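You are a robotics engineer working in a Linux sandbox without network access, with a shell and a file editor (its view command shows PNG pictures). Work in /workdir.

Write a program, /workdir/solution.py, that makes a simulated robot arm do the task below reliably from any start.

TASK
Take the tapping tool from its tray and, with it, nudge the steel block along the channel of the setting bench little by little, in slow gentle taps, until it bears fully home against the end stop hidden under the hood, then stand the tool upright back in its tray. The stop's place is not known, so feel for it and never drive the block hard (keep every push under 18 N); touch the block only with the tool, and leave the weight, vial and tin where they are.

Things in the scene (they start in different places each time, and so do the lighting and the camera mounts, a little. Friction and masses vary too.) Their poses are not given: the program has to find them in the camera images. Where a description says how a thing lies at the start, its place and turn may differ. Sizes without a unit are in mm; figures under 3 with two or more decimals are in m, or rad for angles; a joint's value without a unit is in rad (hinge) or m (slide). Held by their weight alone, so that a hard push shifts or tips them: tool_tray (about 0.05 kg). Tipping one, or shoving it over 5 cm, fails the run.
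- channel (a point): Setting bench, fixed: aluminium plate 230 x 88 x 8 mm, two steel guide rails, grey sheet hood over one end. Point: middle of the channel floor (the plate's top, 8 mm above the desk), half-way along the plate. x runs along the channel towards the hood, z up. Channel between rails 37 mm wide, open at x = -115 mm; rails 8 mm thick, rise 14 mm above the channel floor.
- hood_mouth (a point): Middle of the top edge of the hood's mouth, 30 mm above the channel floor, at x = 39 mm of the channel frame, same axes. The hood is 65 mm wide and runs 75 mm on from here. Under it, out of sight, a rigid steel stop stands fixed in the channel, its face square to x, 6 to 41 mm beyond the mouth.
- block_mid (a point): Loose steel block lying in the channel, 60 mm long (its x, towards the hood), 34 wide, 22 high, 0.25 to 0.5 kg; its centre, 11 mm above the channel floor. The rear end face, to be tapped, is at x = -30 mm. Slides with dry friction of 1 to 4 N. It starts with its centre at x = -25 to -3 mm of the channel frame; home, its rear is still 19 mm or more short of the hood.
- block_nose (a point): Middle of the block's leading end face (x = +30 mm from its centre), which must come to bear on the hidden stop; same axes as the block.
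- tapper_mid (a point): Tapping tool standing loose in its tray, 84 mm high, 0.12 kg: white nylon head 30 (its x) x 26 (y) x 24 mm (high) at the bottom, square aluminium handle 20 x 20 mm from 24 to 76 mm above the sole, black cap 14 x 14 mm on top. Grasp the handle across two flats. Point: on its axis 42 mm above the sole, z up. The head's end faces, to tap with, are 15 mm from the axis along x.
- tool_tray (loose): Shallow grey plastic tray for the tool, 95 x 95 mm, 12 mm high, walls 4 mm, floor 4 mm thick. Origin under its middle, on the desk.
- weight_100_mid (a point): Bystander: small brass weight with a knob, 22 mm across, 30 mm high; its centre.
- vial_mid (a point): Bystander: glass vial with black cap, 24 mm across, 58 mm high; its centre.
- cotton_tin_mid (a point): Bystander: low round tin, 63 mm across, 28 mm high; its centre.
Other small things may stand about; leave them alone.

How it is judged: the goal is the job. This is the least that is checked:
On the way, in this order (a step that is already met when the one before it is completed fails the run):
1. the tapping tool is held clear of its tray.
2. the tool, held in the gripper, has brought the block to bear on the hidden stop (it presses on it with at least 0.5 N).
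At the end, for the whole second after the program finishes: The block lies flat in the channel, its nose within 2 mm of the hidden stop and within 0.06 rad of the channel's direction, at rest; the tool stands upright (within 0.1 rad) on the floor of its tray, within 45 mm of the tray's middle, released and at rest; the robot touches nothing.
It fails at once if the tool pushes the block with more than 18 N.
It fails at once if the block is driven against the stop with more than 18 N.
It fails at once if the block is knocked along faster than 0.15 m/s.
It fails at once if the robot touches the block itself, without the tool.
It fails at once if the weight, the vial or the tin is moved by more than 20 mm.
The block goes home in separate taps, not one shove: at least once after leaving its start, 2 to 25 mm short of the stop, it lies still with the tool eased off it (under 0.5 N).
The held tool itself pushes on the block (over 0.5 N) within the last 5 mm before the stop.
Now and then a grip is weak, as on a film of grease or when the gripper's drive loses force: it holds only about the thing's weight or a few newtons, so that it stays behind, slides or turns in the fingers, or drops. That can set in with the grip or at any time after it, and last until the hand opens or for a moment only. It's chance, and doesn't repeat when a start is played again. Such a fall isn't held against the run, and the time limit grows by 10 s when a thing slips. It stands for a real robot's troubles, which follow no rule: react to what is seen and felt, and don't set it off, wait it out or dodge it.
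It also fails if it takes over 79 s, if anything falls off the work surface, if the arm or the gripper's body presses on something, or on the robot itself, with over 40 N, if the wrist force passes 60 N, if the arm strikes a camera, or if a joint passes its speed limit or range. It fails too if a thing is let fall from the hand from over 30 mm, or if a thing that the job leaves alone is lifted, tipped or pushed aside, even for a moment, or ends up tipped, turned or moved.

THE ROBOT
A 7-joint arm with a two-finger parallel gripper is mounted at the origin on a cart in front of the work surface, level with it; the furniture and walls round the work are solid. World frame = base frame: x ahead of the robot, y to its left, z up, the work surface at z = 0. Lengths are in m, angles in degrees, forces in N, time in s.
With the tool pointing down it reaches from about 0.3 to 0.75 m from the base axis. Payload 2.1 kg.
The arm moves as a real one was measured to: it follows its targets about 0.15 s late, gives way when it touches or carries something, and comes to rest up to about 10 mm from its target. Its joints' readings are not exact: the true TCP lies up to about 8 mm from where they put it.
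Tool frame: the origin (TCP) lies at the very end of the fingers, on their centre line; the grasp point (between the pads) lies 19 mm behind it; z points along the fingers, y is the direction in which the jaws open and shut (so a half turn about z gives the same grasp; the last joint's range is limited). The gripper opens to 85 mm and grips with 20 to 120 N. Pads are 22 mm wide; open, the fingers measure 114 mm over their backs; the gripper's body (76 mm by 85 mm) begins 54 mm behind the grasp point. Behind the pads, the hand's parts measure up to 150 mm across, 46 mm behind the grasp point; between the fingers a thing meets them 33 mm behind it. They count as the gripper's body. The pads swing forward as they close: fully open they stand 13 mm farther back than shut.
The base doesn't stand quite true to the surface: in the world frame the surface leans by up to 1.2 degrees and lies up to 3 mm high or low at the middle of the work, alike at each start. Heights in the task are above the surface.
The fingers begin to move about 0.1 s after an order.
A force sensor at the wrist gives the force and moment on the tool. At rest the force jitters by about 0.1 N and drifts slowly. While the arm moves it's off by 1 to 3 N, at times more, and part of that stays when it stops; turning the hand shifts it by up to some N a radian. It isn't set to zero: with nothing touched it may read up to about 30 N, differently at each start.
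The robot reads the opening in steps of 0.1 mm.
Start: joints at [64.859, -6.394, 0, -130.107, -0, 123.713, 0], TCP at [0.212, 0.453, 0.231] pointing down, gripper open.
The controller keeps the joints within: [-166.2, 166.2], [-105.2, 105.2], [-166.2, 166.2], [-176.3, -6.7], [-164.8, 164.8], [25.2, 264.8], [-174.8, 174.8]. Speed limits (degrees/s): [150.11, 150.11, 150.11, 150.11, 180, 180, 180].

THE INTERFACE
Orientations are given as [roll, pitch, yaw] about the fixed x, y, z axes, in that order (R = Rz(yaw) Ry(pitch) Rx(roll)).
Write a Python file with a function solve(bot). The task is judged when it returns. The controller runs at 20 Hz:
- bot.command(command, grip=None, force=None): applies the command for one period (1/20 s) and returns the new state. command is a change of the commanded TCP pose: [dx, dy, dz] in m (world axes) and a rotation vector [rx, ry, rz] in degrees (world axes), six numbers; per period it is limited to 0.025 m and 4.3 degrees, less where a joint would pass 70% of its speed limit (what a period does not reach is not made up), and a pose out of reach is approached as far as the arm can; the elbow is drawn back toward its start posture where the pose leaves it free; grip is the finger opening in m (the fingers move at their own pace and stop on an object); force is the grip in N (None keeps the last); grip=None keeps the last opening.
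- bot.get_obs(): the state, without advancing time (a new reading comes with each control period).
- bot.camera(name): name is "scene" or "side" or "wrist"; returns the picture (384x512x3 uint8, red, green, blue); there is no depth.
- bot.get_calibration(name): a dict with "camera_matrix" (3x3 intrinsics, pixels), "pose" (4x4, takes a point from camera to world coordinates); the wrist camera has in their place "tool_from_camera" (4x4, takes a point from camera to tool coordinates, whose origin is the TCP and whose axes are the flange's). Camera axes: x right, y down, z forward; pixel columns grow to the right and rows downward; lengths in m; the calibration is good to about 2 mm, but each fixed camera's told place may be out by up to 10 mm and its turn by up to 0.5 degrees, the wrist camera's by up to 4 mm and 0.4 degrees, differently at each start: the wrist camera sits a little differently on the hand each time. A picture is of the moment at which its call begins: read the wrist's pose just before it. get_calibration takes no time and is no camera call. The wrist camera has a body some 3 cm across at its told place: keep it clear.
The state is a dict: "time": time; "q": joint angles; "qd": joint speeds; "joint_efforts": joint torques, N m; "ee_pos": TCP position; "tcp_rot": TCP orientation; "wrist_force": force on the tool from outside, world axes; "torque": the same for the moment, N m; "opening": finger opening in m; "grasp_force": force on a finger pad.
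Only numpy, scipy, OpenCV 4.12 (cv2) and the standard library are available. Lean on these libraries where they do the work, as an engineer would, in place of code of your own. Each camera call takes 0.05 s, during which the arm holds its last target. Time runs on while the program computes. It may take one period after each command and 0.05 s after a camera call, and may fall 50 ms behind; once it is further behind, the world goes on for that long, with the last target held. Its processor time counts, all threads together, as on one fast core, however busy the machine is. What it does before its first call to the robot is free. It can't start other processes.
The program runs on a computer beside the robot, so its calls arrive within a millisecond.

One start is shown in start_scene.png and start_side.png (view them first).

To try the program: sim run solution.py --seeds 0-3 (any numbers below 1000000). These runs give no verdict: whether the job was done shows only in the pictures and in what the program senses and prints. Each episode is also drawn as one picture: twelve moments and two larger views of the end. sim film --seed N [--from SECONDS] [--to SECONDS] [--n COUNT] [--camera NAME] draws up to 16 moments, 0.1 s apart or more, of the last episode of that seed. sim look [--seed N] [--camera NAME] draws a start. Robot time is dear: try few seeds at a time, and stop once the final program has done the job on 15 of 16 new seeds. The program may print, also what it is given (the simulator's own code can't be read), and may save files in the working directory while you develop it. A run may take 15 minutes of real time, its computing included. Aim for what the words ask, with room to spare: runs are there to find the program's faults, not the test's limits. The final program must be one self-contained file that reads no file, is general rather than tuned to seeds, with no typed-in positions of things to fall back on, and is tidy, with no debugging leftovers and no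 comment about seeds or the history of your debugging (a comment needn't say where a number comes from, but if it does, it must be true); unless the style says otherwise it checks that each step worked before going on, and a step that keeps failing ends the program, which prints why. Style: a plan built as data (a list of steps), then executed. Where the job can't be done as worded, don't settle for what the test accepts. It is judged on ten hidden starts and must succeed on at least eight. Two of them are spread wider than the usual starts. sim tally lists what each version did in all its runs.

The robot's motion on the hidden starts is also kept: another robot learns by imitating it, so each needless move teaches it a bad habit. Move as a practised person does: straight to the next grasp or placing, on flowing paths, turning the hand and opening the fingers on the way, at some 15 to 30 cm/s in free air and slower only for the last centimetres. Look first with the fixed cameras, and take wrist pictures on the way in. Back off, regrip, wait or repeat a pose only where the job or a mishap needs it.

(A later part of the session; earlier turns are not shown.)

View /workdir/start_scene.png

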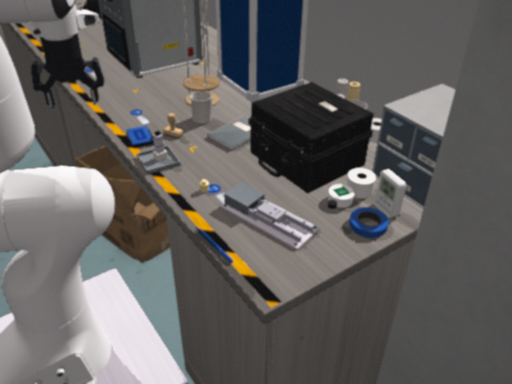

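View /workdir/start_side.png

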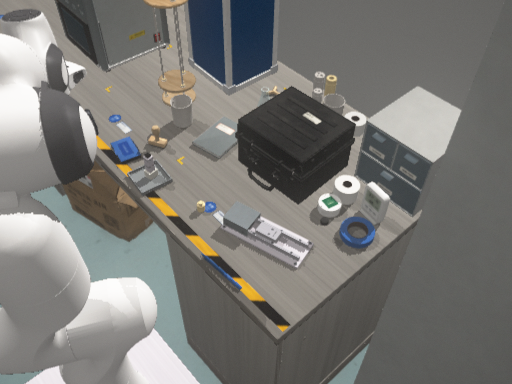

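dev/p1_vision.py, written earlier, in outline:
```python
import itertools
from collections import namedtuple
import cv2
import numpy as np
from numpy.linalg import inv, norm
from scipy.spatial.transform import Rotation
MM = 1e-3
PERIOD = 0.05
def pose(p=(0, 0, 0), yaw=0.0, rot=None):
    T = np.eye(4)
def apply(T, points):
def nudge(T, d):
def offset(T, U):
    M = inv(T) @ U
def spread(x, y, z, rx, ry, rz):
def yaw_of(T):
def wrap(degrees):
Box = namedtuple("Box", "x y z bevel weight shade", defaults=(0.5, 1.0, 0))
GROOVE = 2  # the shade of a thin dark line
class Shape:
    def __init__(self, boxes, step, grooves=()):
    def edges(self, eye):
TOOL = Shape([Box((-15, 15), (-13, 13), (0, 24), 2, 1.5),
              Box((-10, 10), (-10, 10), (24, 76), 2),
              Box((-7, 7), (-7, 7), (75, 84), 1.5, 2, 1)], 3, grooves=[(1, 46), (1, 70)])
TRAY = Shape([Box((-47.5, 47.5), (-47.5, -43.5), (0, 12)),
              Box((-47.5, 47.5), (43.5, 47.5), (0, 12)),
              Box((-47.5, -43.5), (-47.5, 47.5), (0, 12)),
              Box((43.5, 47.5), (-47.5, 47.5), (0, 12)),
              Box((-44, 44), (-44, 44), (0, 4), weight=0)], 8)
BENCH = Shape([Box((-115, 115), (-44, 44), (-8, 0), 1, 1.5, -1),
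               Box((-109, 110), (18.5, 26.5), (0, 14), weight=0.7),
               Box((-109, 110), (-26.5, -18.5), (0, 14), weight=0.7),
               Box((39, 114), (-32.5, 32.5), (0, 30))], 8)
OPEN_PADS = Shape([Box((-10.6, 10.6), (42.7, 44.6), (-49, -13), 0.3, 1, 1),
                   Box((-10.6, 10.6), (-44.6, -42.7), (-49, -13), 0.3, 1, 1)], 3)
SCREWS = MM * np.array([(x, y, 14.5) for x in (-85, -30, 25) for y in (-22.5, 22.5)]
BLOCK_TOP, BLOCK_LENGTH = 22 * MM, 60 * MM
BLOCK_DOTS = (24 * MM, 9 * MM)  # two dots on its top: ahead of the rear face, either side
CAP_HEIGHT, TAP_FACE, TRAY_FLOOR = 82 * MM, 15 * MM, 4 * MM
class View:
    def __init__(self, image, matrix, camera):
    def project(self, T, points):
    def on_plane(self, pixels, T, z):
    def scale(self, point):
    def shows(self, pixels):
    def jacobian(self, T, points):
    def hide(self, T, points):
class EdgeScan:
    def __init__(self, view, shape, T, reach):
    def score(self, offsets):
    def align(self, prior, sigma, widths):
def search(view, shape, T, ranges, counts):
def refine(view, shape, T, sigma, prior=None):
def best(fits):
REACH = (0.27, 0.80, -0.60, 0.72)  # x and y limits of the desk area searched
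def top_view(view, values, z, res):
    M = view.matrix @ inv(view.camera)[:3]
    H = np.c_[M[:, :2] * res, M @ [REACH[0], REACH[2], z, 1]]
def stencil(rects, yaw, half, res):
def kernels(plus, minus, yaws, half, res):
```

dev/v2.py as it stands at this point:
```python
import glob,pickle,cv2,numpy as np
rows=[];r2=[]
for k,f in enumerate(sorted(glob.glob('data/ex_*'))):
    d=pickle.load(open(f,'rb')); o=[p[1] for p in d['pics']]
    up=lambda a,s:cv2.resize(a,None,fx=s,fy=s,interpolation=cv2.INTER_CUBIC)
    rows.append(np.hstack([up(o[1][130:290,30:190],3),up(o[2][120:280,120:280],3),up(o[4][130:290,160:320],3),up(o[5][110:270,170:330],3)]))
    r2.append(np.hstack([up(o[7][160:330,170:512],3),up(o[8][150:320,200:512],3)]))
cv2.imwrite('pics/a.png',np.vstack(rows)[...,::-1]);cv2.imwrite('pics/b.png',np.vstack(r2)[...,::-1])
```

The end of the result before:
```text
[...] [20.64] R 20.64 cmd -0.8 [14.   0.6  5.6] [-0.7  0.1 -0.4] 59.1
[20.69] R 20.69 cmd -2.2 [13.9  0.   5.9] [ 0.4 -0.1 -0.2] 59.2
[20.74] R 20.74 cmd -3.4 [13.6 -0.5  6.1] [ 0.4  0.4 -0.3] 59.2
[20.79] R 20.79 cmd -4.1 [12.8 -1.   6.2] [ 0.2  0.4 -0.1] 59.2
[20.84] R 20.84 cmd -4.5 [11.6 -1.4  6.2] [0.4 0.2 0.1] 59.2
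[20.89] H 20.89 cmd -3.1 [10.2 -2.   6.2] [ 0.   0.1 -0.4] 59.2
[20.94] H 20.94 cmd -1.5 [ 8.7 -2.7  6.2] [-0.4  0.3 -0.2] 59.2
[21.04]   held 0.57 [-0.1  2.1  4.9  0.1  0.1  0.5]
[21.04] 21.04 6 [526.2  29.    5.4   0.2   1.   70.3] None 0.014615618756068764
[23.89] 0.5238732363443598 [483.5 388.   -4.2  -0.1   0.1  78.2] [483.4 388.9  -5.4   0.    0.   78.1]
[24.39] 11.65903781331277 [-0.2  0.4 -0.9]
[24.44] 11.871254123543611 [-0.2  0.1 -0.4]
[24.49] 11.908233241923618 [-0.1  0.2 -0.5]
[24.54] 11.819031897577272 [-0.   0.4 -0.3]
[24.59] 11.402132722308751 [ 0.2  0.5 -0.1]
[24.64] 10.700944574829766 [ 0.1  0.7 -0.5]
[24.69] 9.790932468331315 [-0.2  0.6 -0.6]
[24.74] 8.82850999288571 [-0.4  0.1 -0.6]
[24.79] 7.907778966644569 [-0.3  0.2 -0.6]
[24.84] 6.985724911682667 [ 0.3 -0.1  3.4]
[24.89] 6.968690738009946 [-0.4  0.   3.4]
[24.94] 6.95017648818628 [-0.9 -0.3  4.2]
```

```bash
cd /workdir; cat > dev/sheet.py <<'E'
import sys,pickle,cv2,numpy as np,glob
d=pickle.load(open(glob.glob('data/run_%s*.pkl'%sys.argv[1])[0],'rb'))
P=[p for p in d['pics'] if p[0]=='wrist']
t0,t1=(float(sys.argv[2]),float(sys.argv[3])) if len(sys.argv)>2 else (0,99)
P=[p for p in P if t0<=p[1]['time']<=t1]
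if len(P)>16: P=[P[i] for i in np.linspace(0,len(P)-1,16).astype(int)]
o=[cv2.putText(p[2].copy(),'%.2f'%p[1]['time'],(5,20),0,.7,(255,0,0),2) for p in P]
o+=[o[0]*0]*(-len(o)%4)
cv2.imwrite('pics/a.png',np.vstack([np.hstack(o[i:i+4]) for i in range(0,len(o),4)])[...,::-1])
E
python3 dev/sheet.py a_ 2.5 30
```

View /workdir/pics/a.png

View /workdir/pics/film_16_0.png

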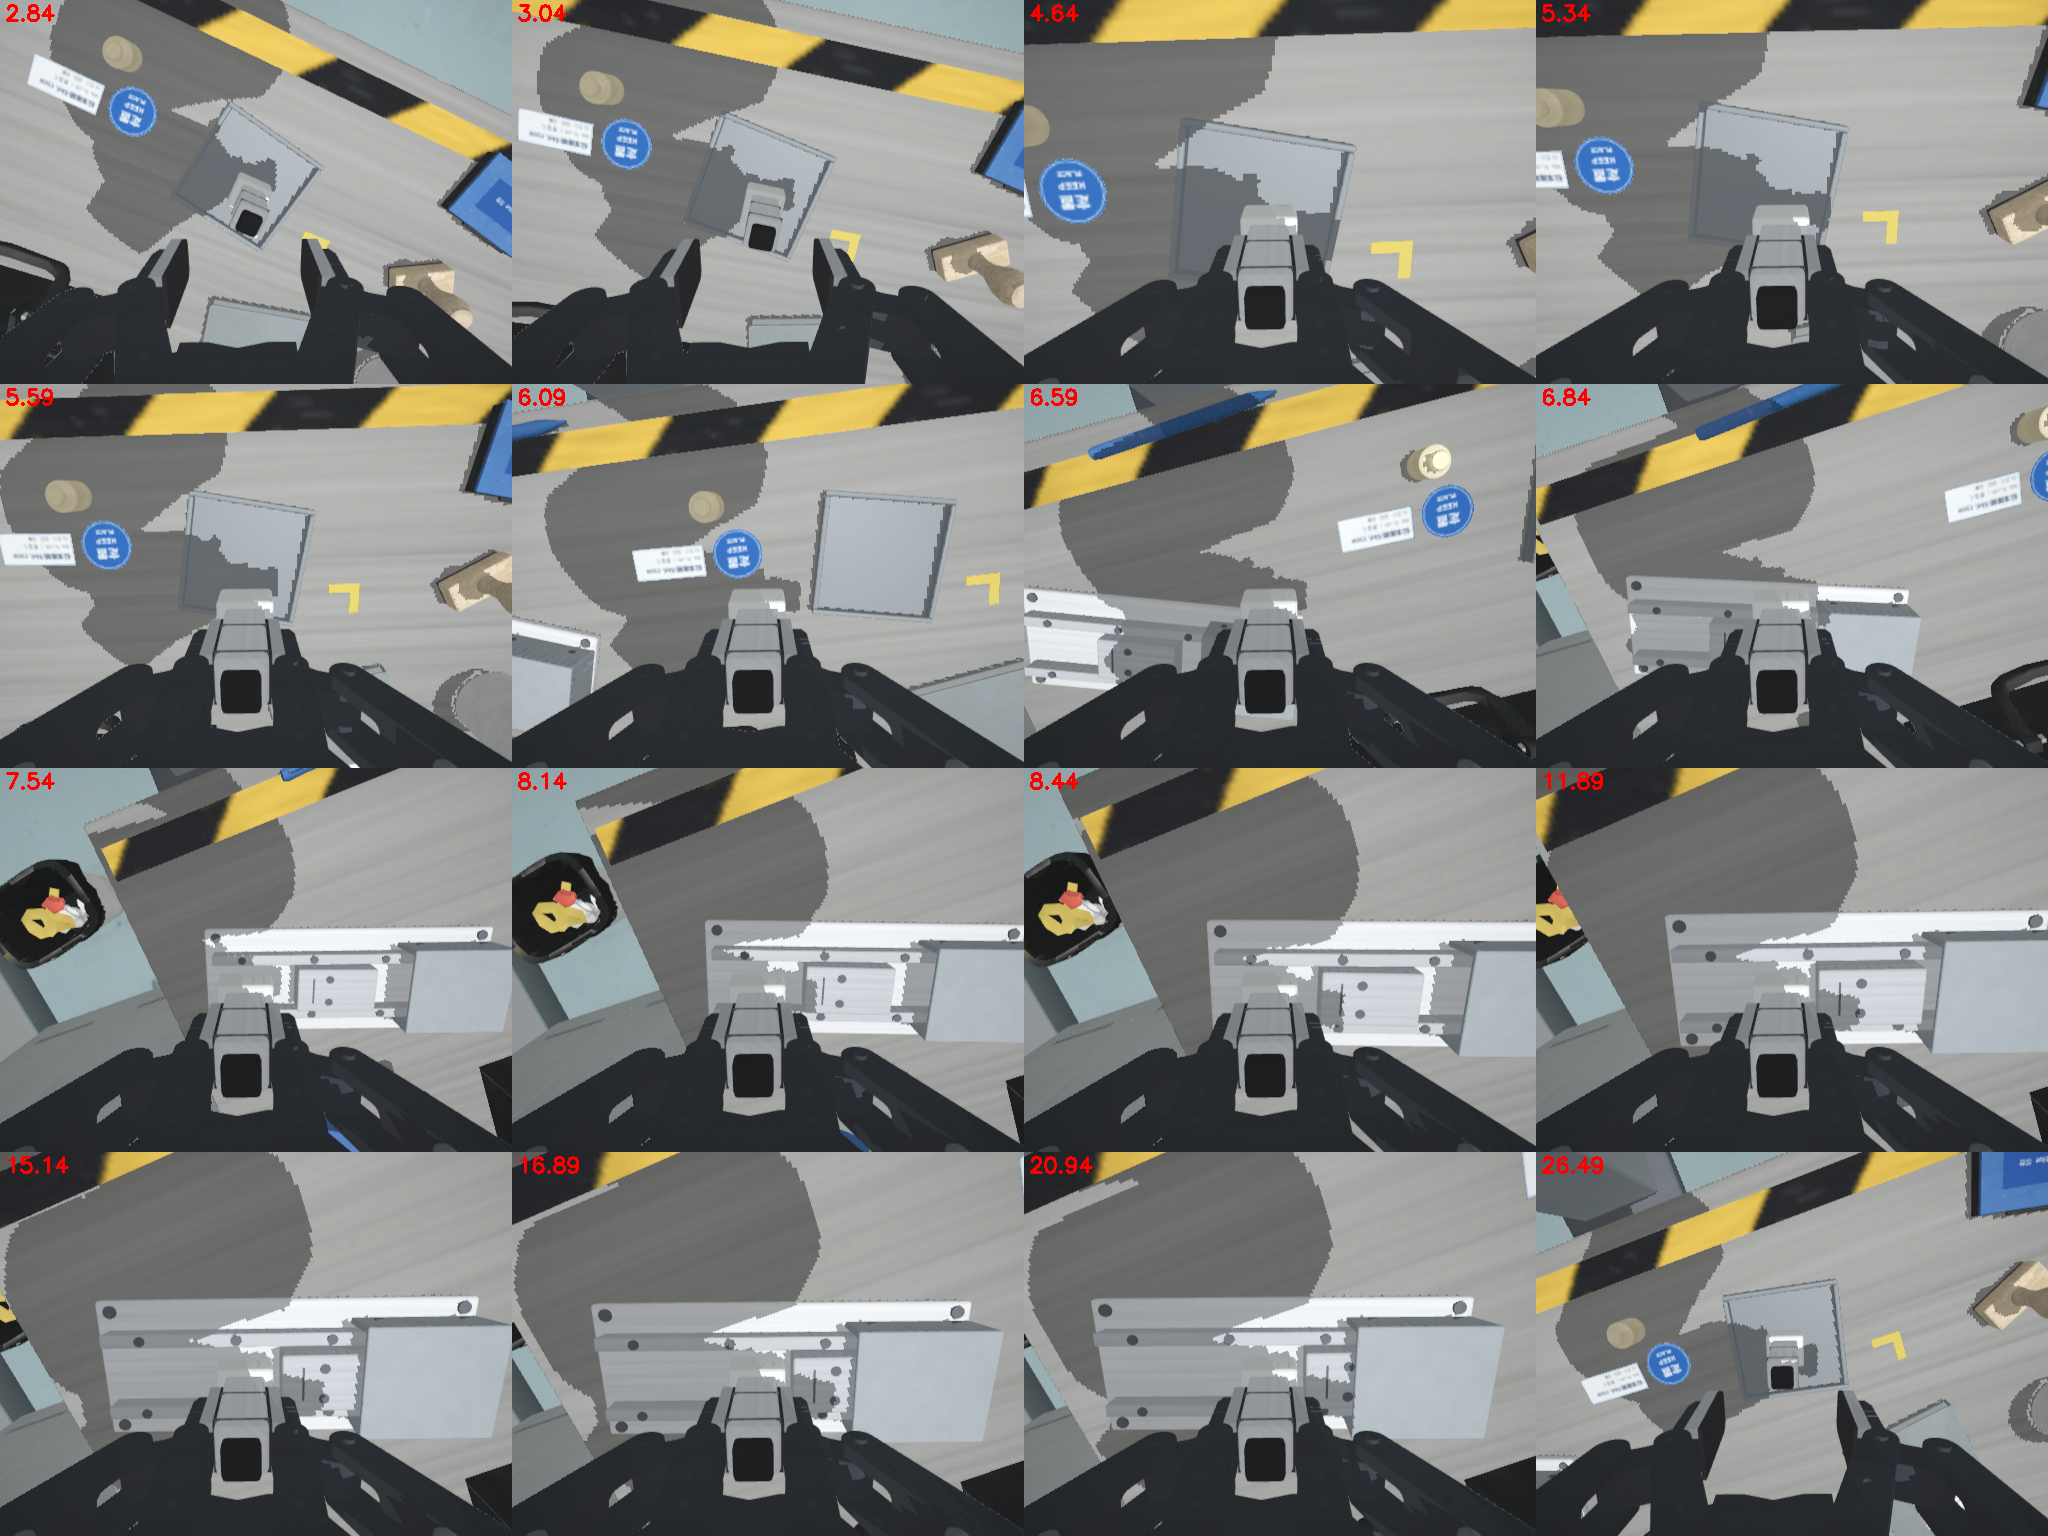

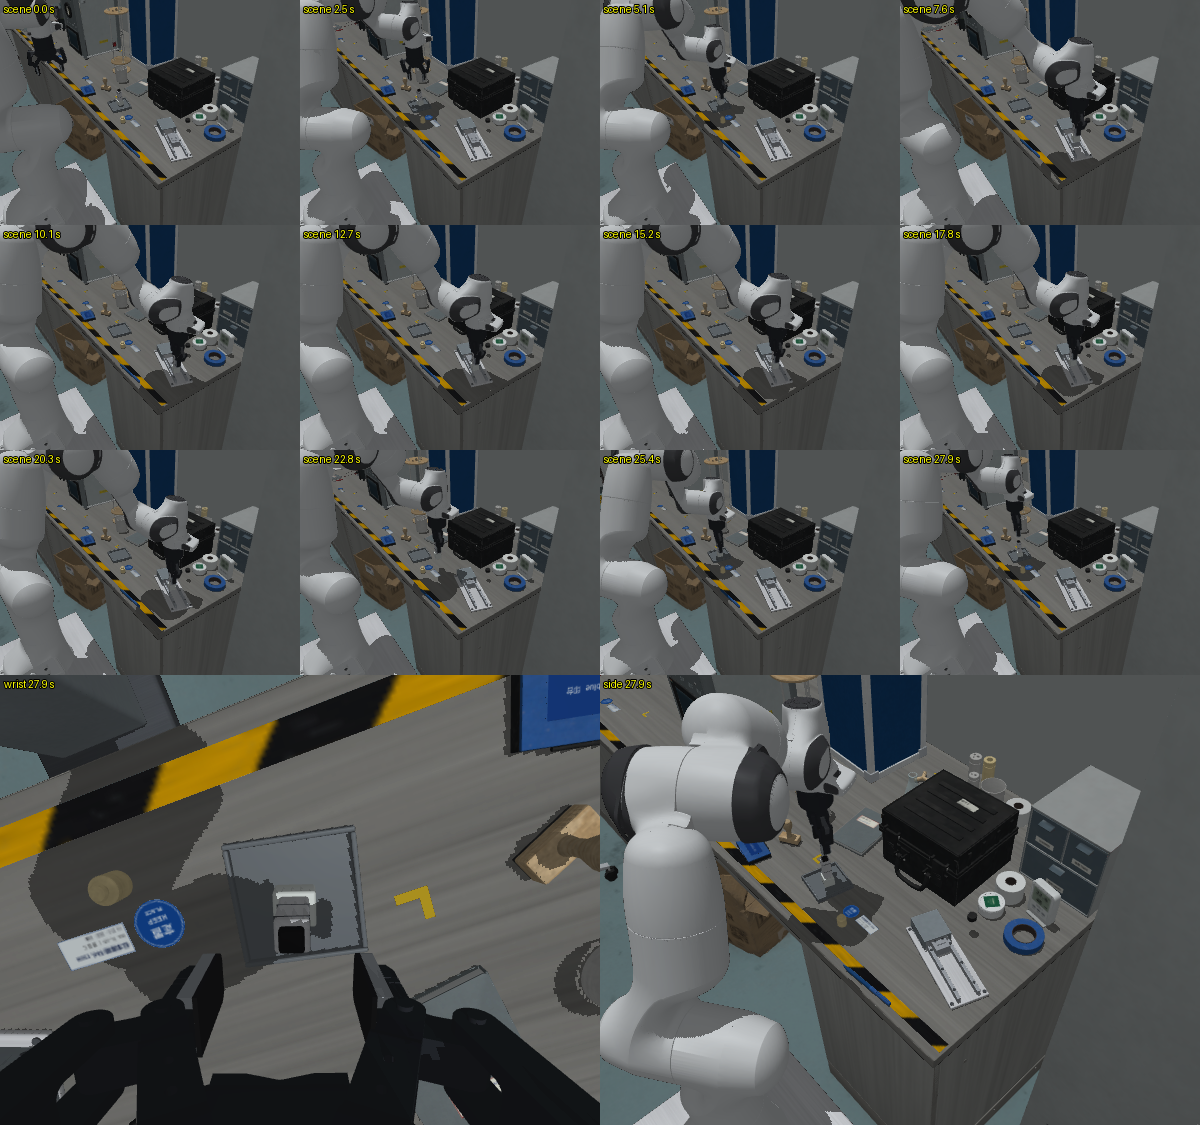

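```bash
cd /workdir; cat > dev/lib.py <<'E'
import sys; sys.path.insert(0,'/workdir/dev')
from p1_vision import *
import glob,pickle,time
np.set_printoptions(precision=1,suppress=True,linewidth=200)
def hand(o): return pose(o['ee_pos'],rot=Rotation.from_euler('xyz',o['tcp_rot'],degrees=True).as_matrix())
f6=lambda T:np.r_[T[:3,3]*1e3,Rotation.from_matrix(T[:3,:3]).as_euler('xyz',degrees=True)]
def draw(view,items,s=3):
    im=cv2.resize(view.image,None,fx=s,fy=s,interpolation=cv2.INTER_CUBIC)
    for shape,T in items:
        P=shape.edges((inv(T)@view.camera)[:3,3])
        for u in view.project(T,P[0]): cv2.circle(im,tuple(np.round((u+.5)*s-.5).astype(int)),1,(255,0,0),-1)
    return im
def crop(im,c,r): return cv2.getRectSubPix(im,(2*r[0],2*r[1]),(float(round(c[0]))+.5,float(round(c[1]))+.5))
def load(tag):
    d=pickle.load(open(sorted(glob.glob('/workdir/data/run_%s*.pkl'%tag))[0],'rb')); c=d['cal']['wrist']
    P=[p for p in d['pics'] if p[0]=='wrist']
    m=true_mount(View(P[0][2],c['camera_matrix'],c['tool_from_camera'])); d['mount']=m
    d['views']=[(p[1]['time'],hand(p[1]),View(p[2],c['camera_matrix'],hand(p[1])@m)) for p in P]
    return d
E
cat > dev/t6.py <<'E'
from lib import *
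d=load('a_'); r=[]
for t,h,v in d['views']:
    if 2.5<t<5:
        hide_hand(v); T=pose([.4925,.3962,.0013],87.7); 
        s,U=refine(v,TOOL,T,spread(3,3,5,1,1,3)); s,U=refine(v,TOOL,U,spread(3,3,5,1,1,3)); print(t,s,f6(U),f6(h))
        r.append(crop(draw(v,[(TOOL,U)],6),v.project(U,[0,0,.06])*6,(250,480)))
cv2.imwrite('pics/a.png',np.hstack(r)[...,::-1])
E
python3 dev/t6.py
```

View /workdir/pics/a.png

```text
2.8417 0.5922125330390665 [492.3 396.5   3.2   0.   -0.1  88.3] [ 490.9  394.1  129.8 -179.3    0.1   22.8]
3.0417 0.665586754423334 [491.6 396.4   5.8  -0.5  -0.3  88.1] [ 489.3  393.5  111.  -179.7    0.9   10.3]
3.8417 0.6740744413222077 [490.1 397.8   7.7  -0.5  -0.4  88.1] [492.8 397.8  42.  179.9  -0.4  -2.4]
4.6417 0.677557140525234 [490.5 398.3   7.   -0.3  -0.4  88.1] [ 492.6  398.1   40.7 -179.5    0.2   -2.7]
```

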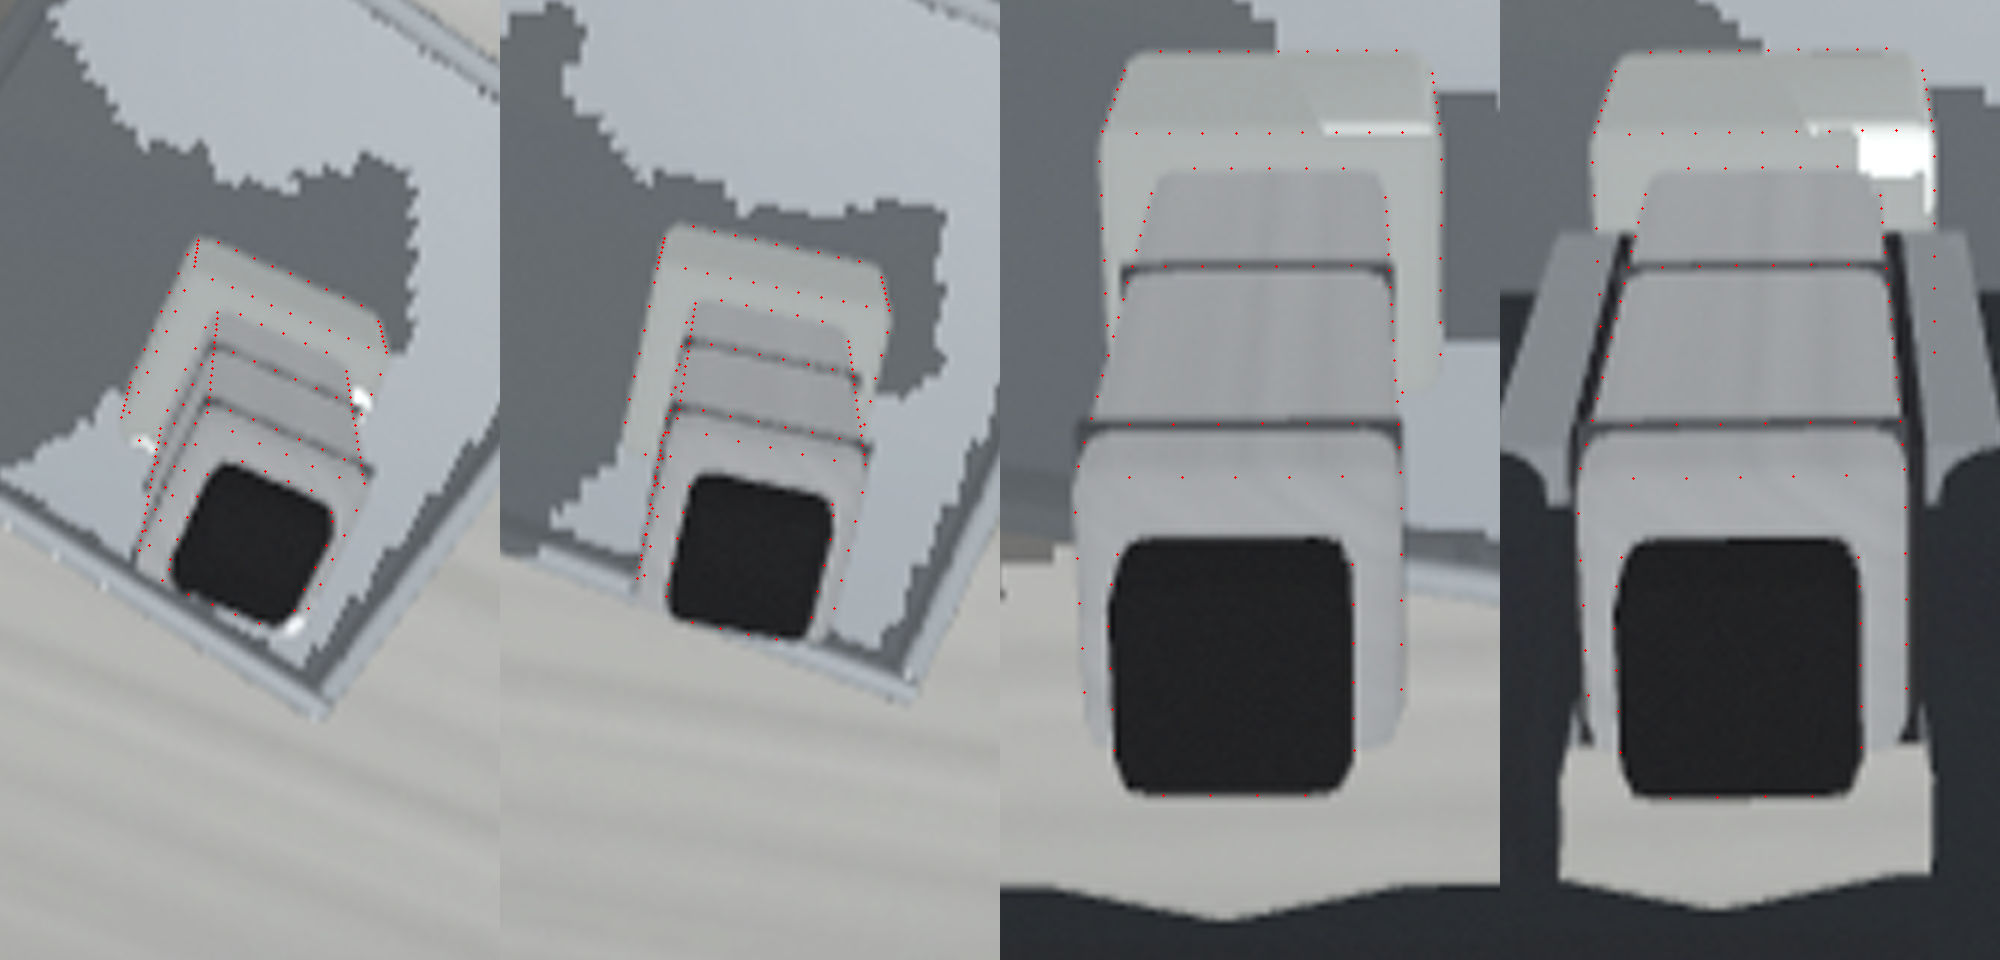

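```bash
cd /workdir; cat > dev/t7.py <<'E'
from lib import *
d=load('a_'); r=[]
for t,h,v in d['views']:
    if 1.3<t<1.5 or 3<t<3.1 or 6<t<6.2:
        hide_hand(v); s,Y=find_tray(v,pose([.4835,.389,-.005],78.2),6); print(f6(Y))
        c=apply(Y,[0,0,.012]); e=v.camera[:3,3]; c=e+(c-e)*(e[2]-.0145)/(e[2]-c[2])
        X,Yy=np.meshgrid(np.arange(-55,55,1/6),np.arange(-55,55,1/6))
        im=cv2.remap(v.image,v.project(pose(c,yaw_of(Y)),np.stack([X,Yy,0*X],-1)*MM).astype('f'),None,cv2.INTER_CUBIC)
        for a in (-47.5,-43.5,43.5,47.5):
            k=int((a+55)*6); im[k,::6]=(255,0,0); im[::6,k]=(255,0,0)
        r.append(im)
cv2.imwrite('pics/a.png',np.hstack(r)[...,::-1])
E
python3 dev/t7.py
```

View /workdir/pics/a.png

```text
[488.2 389.8  -6.1  -0.2  -0.1  78.6]
[483.4 388.9  -5.4  -0.2  -0.   78.1]
[484.1 391.3  -6.2  -0.    0.   78.4]
```

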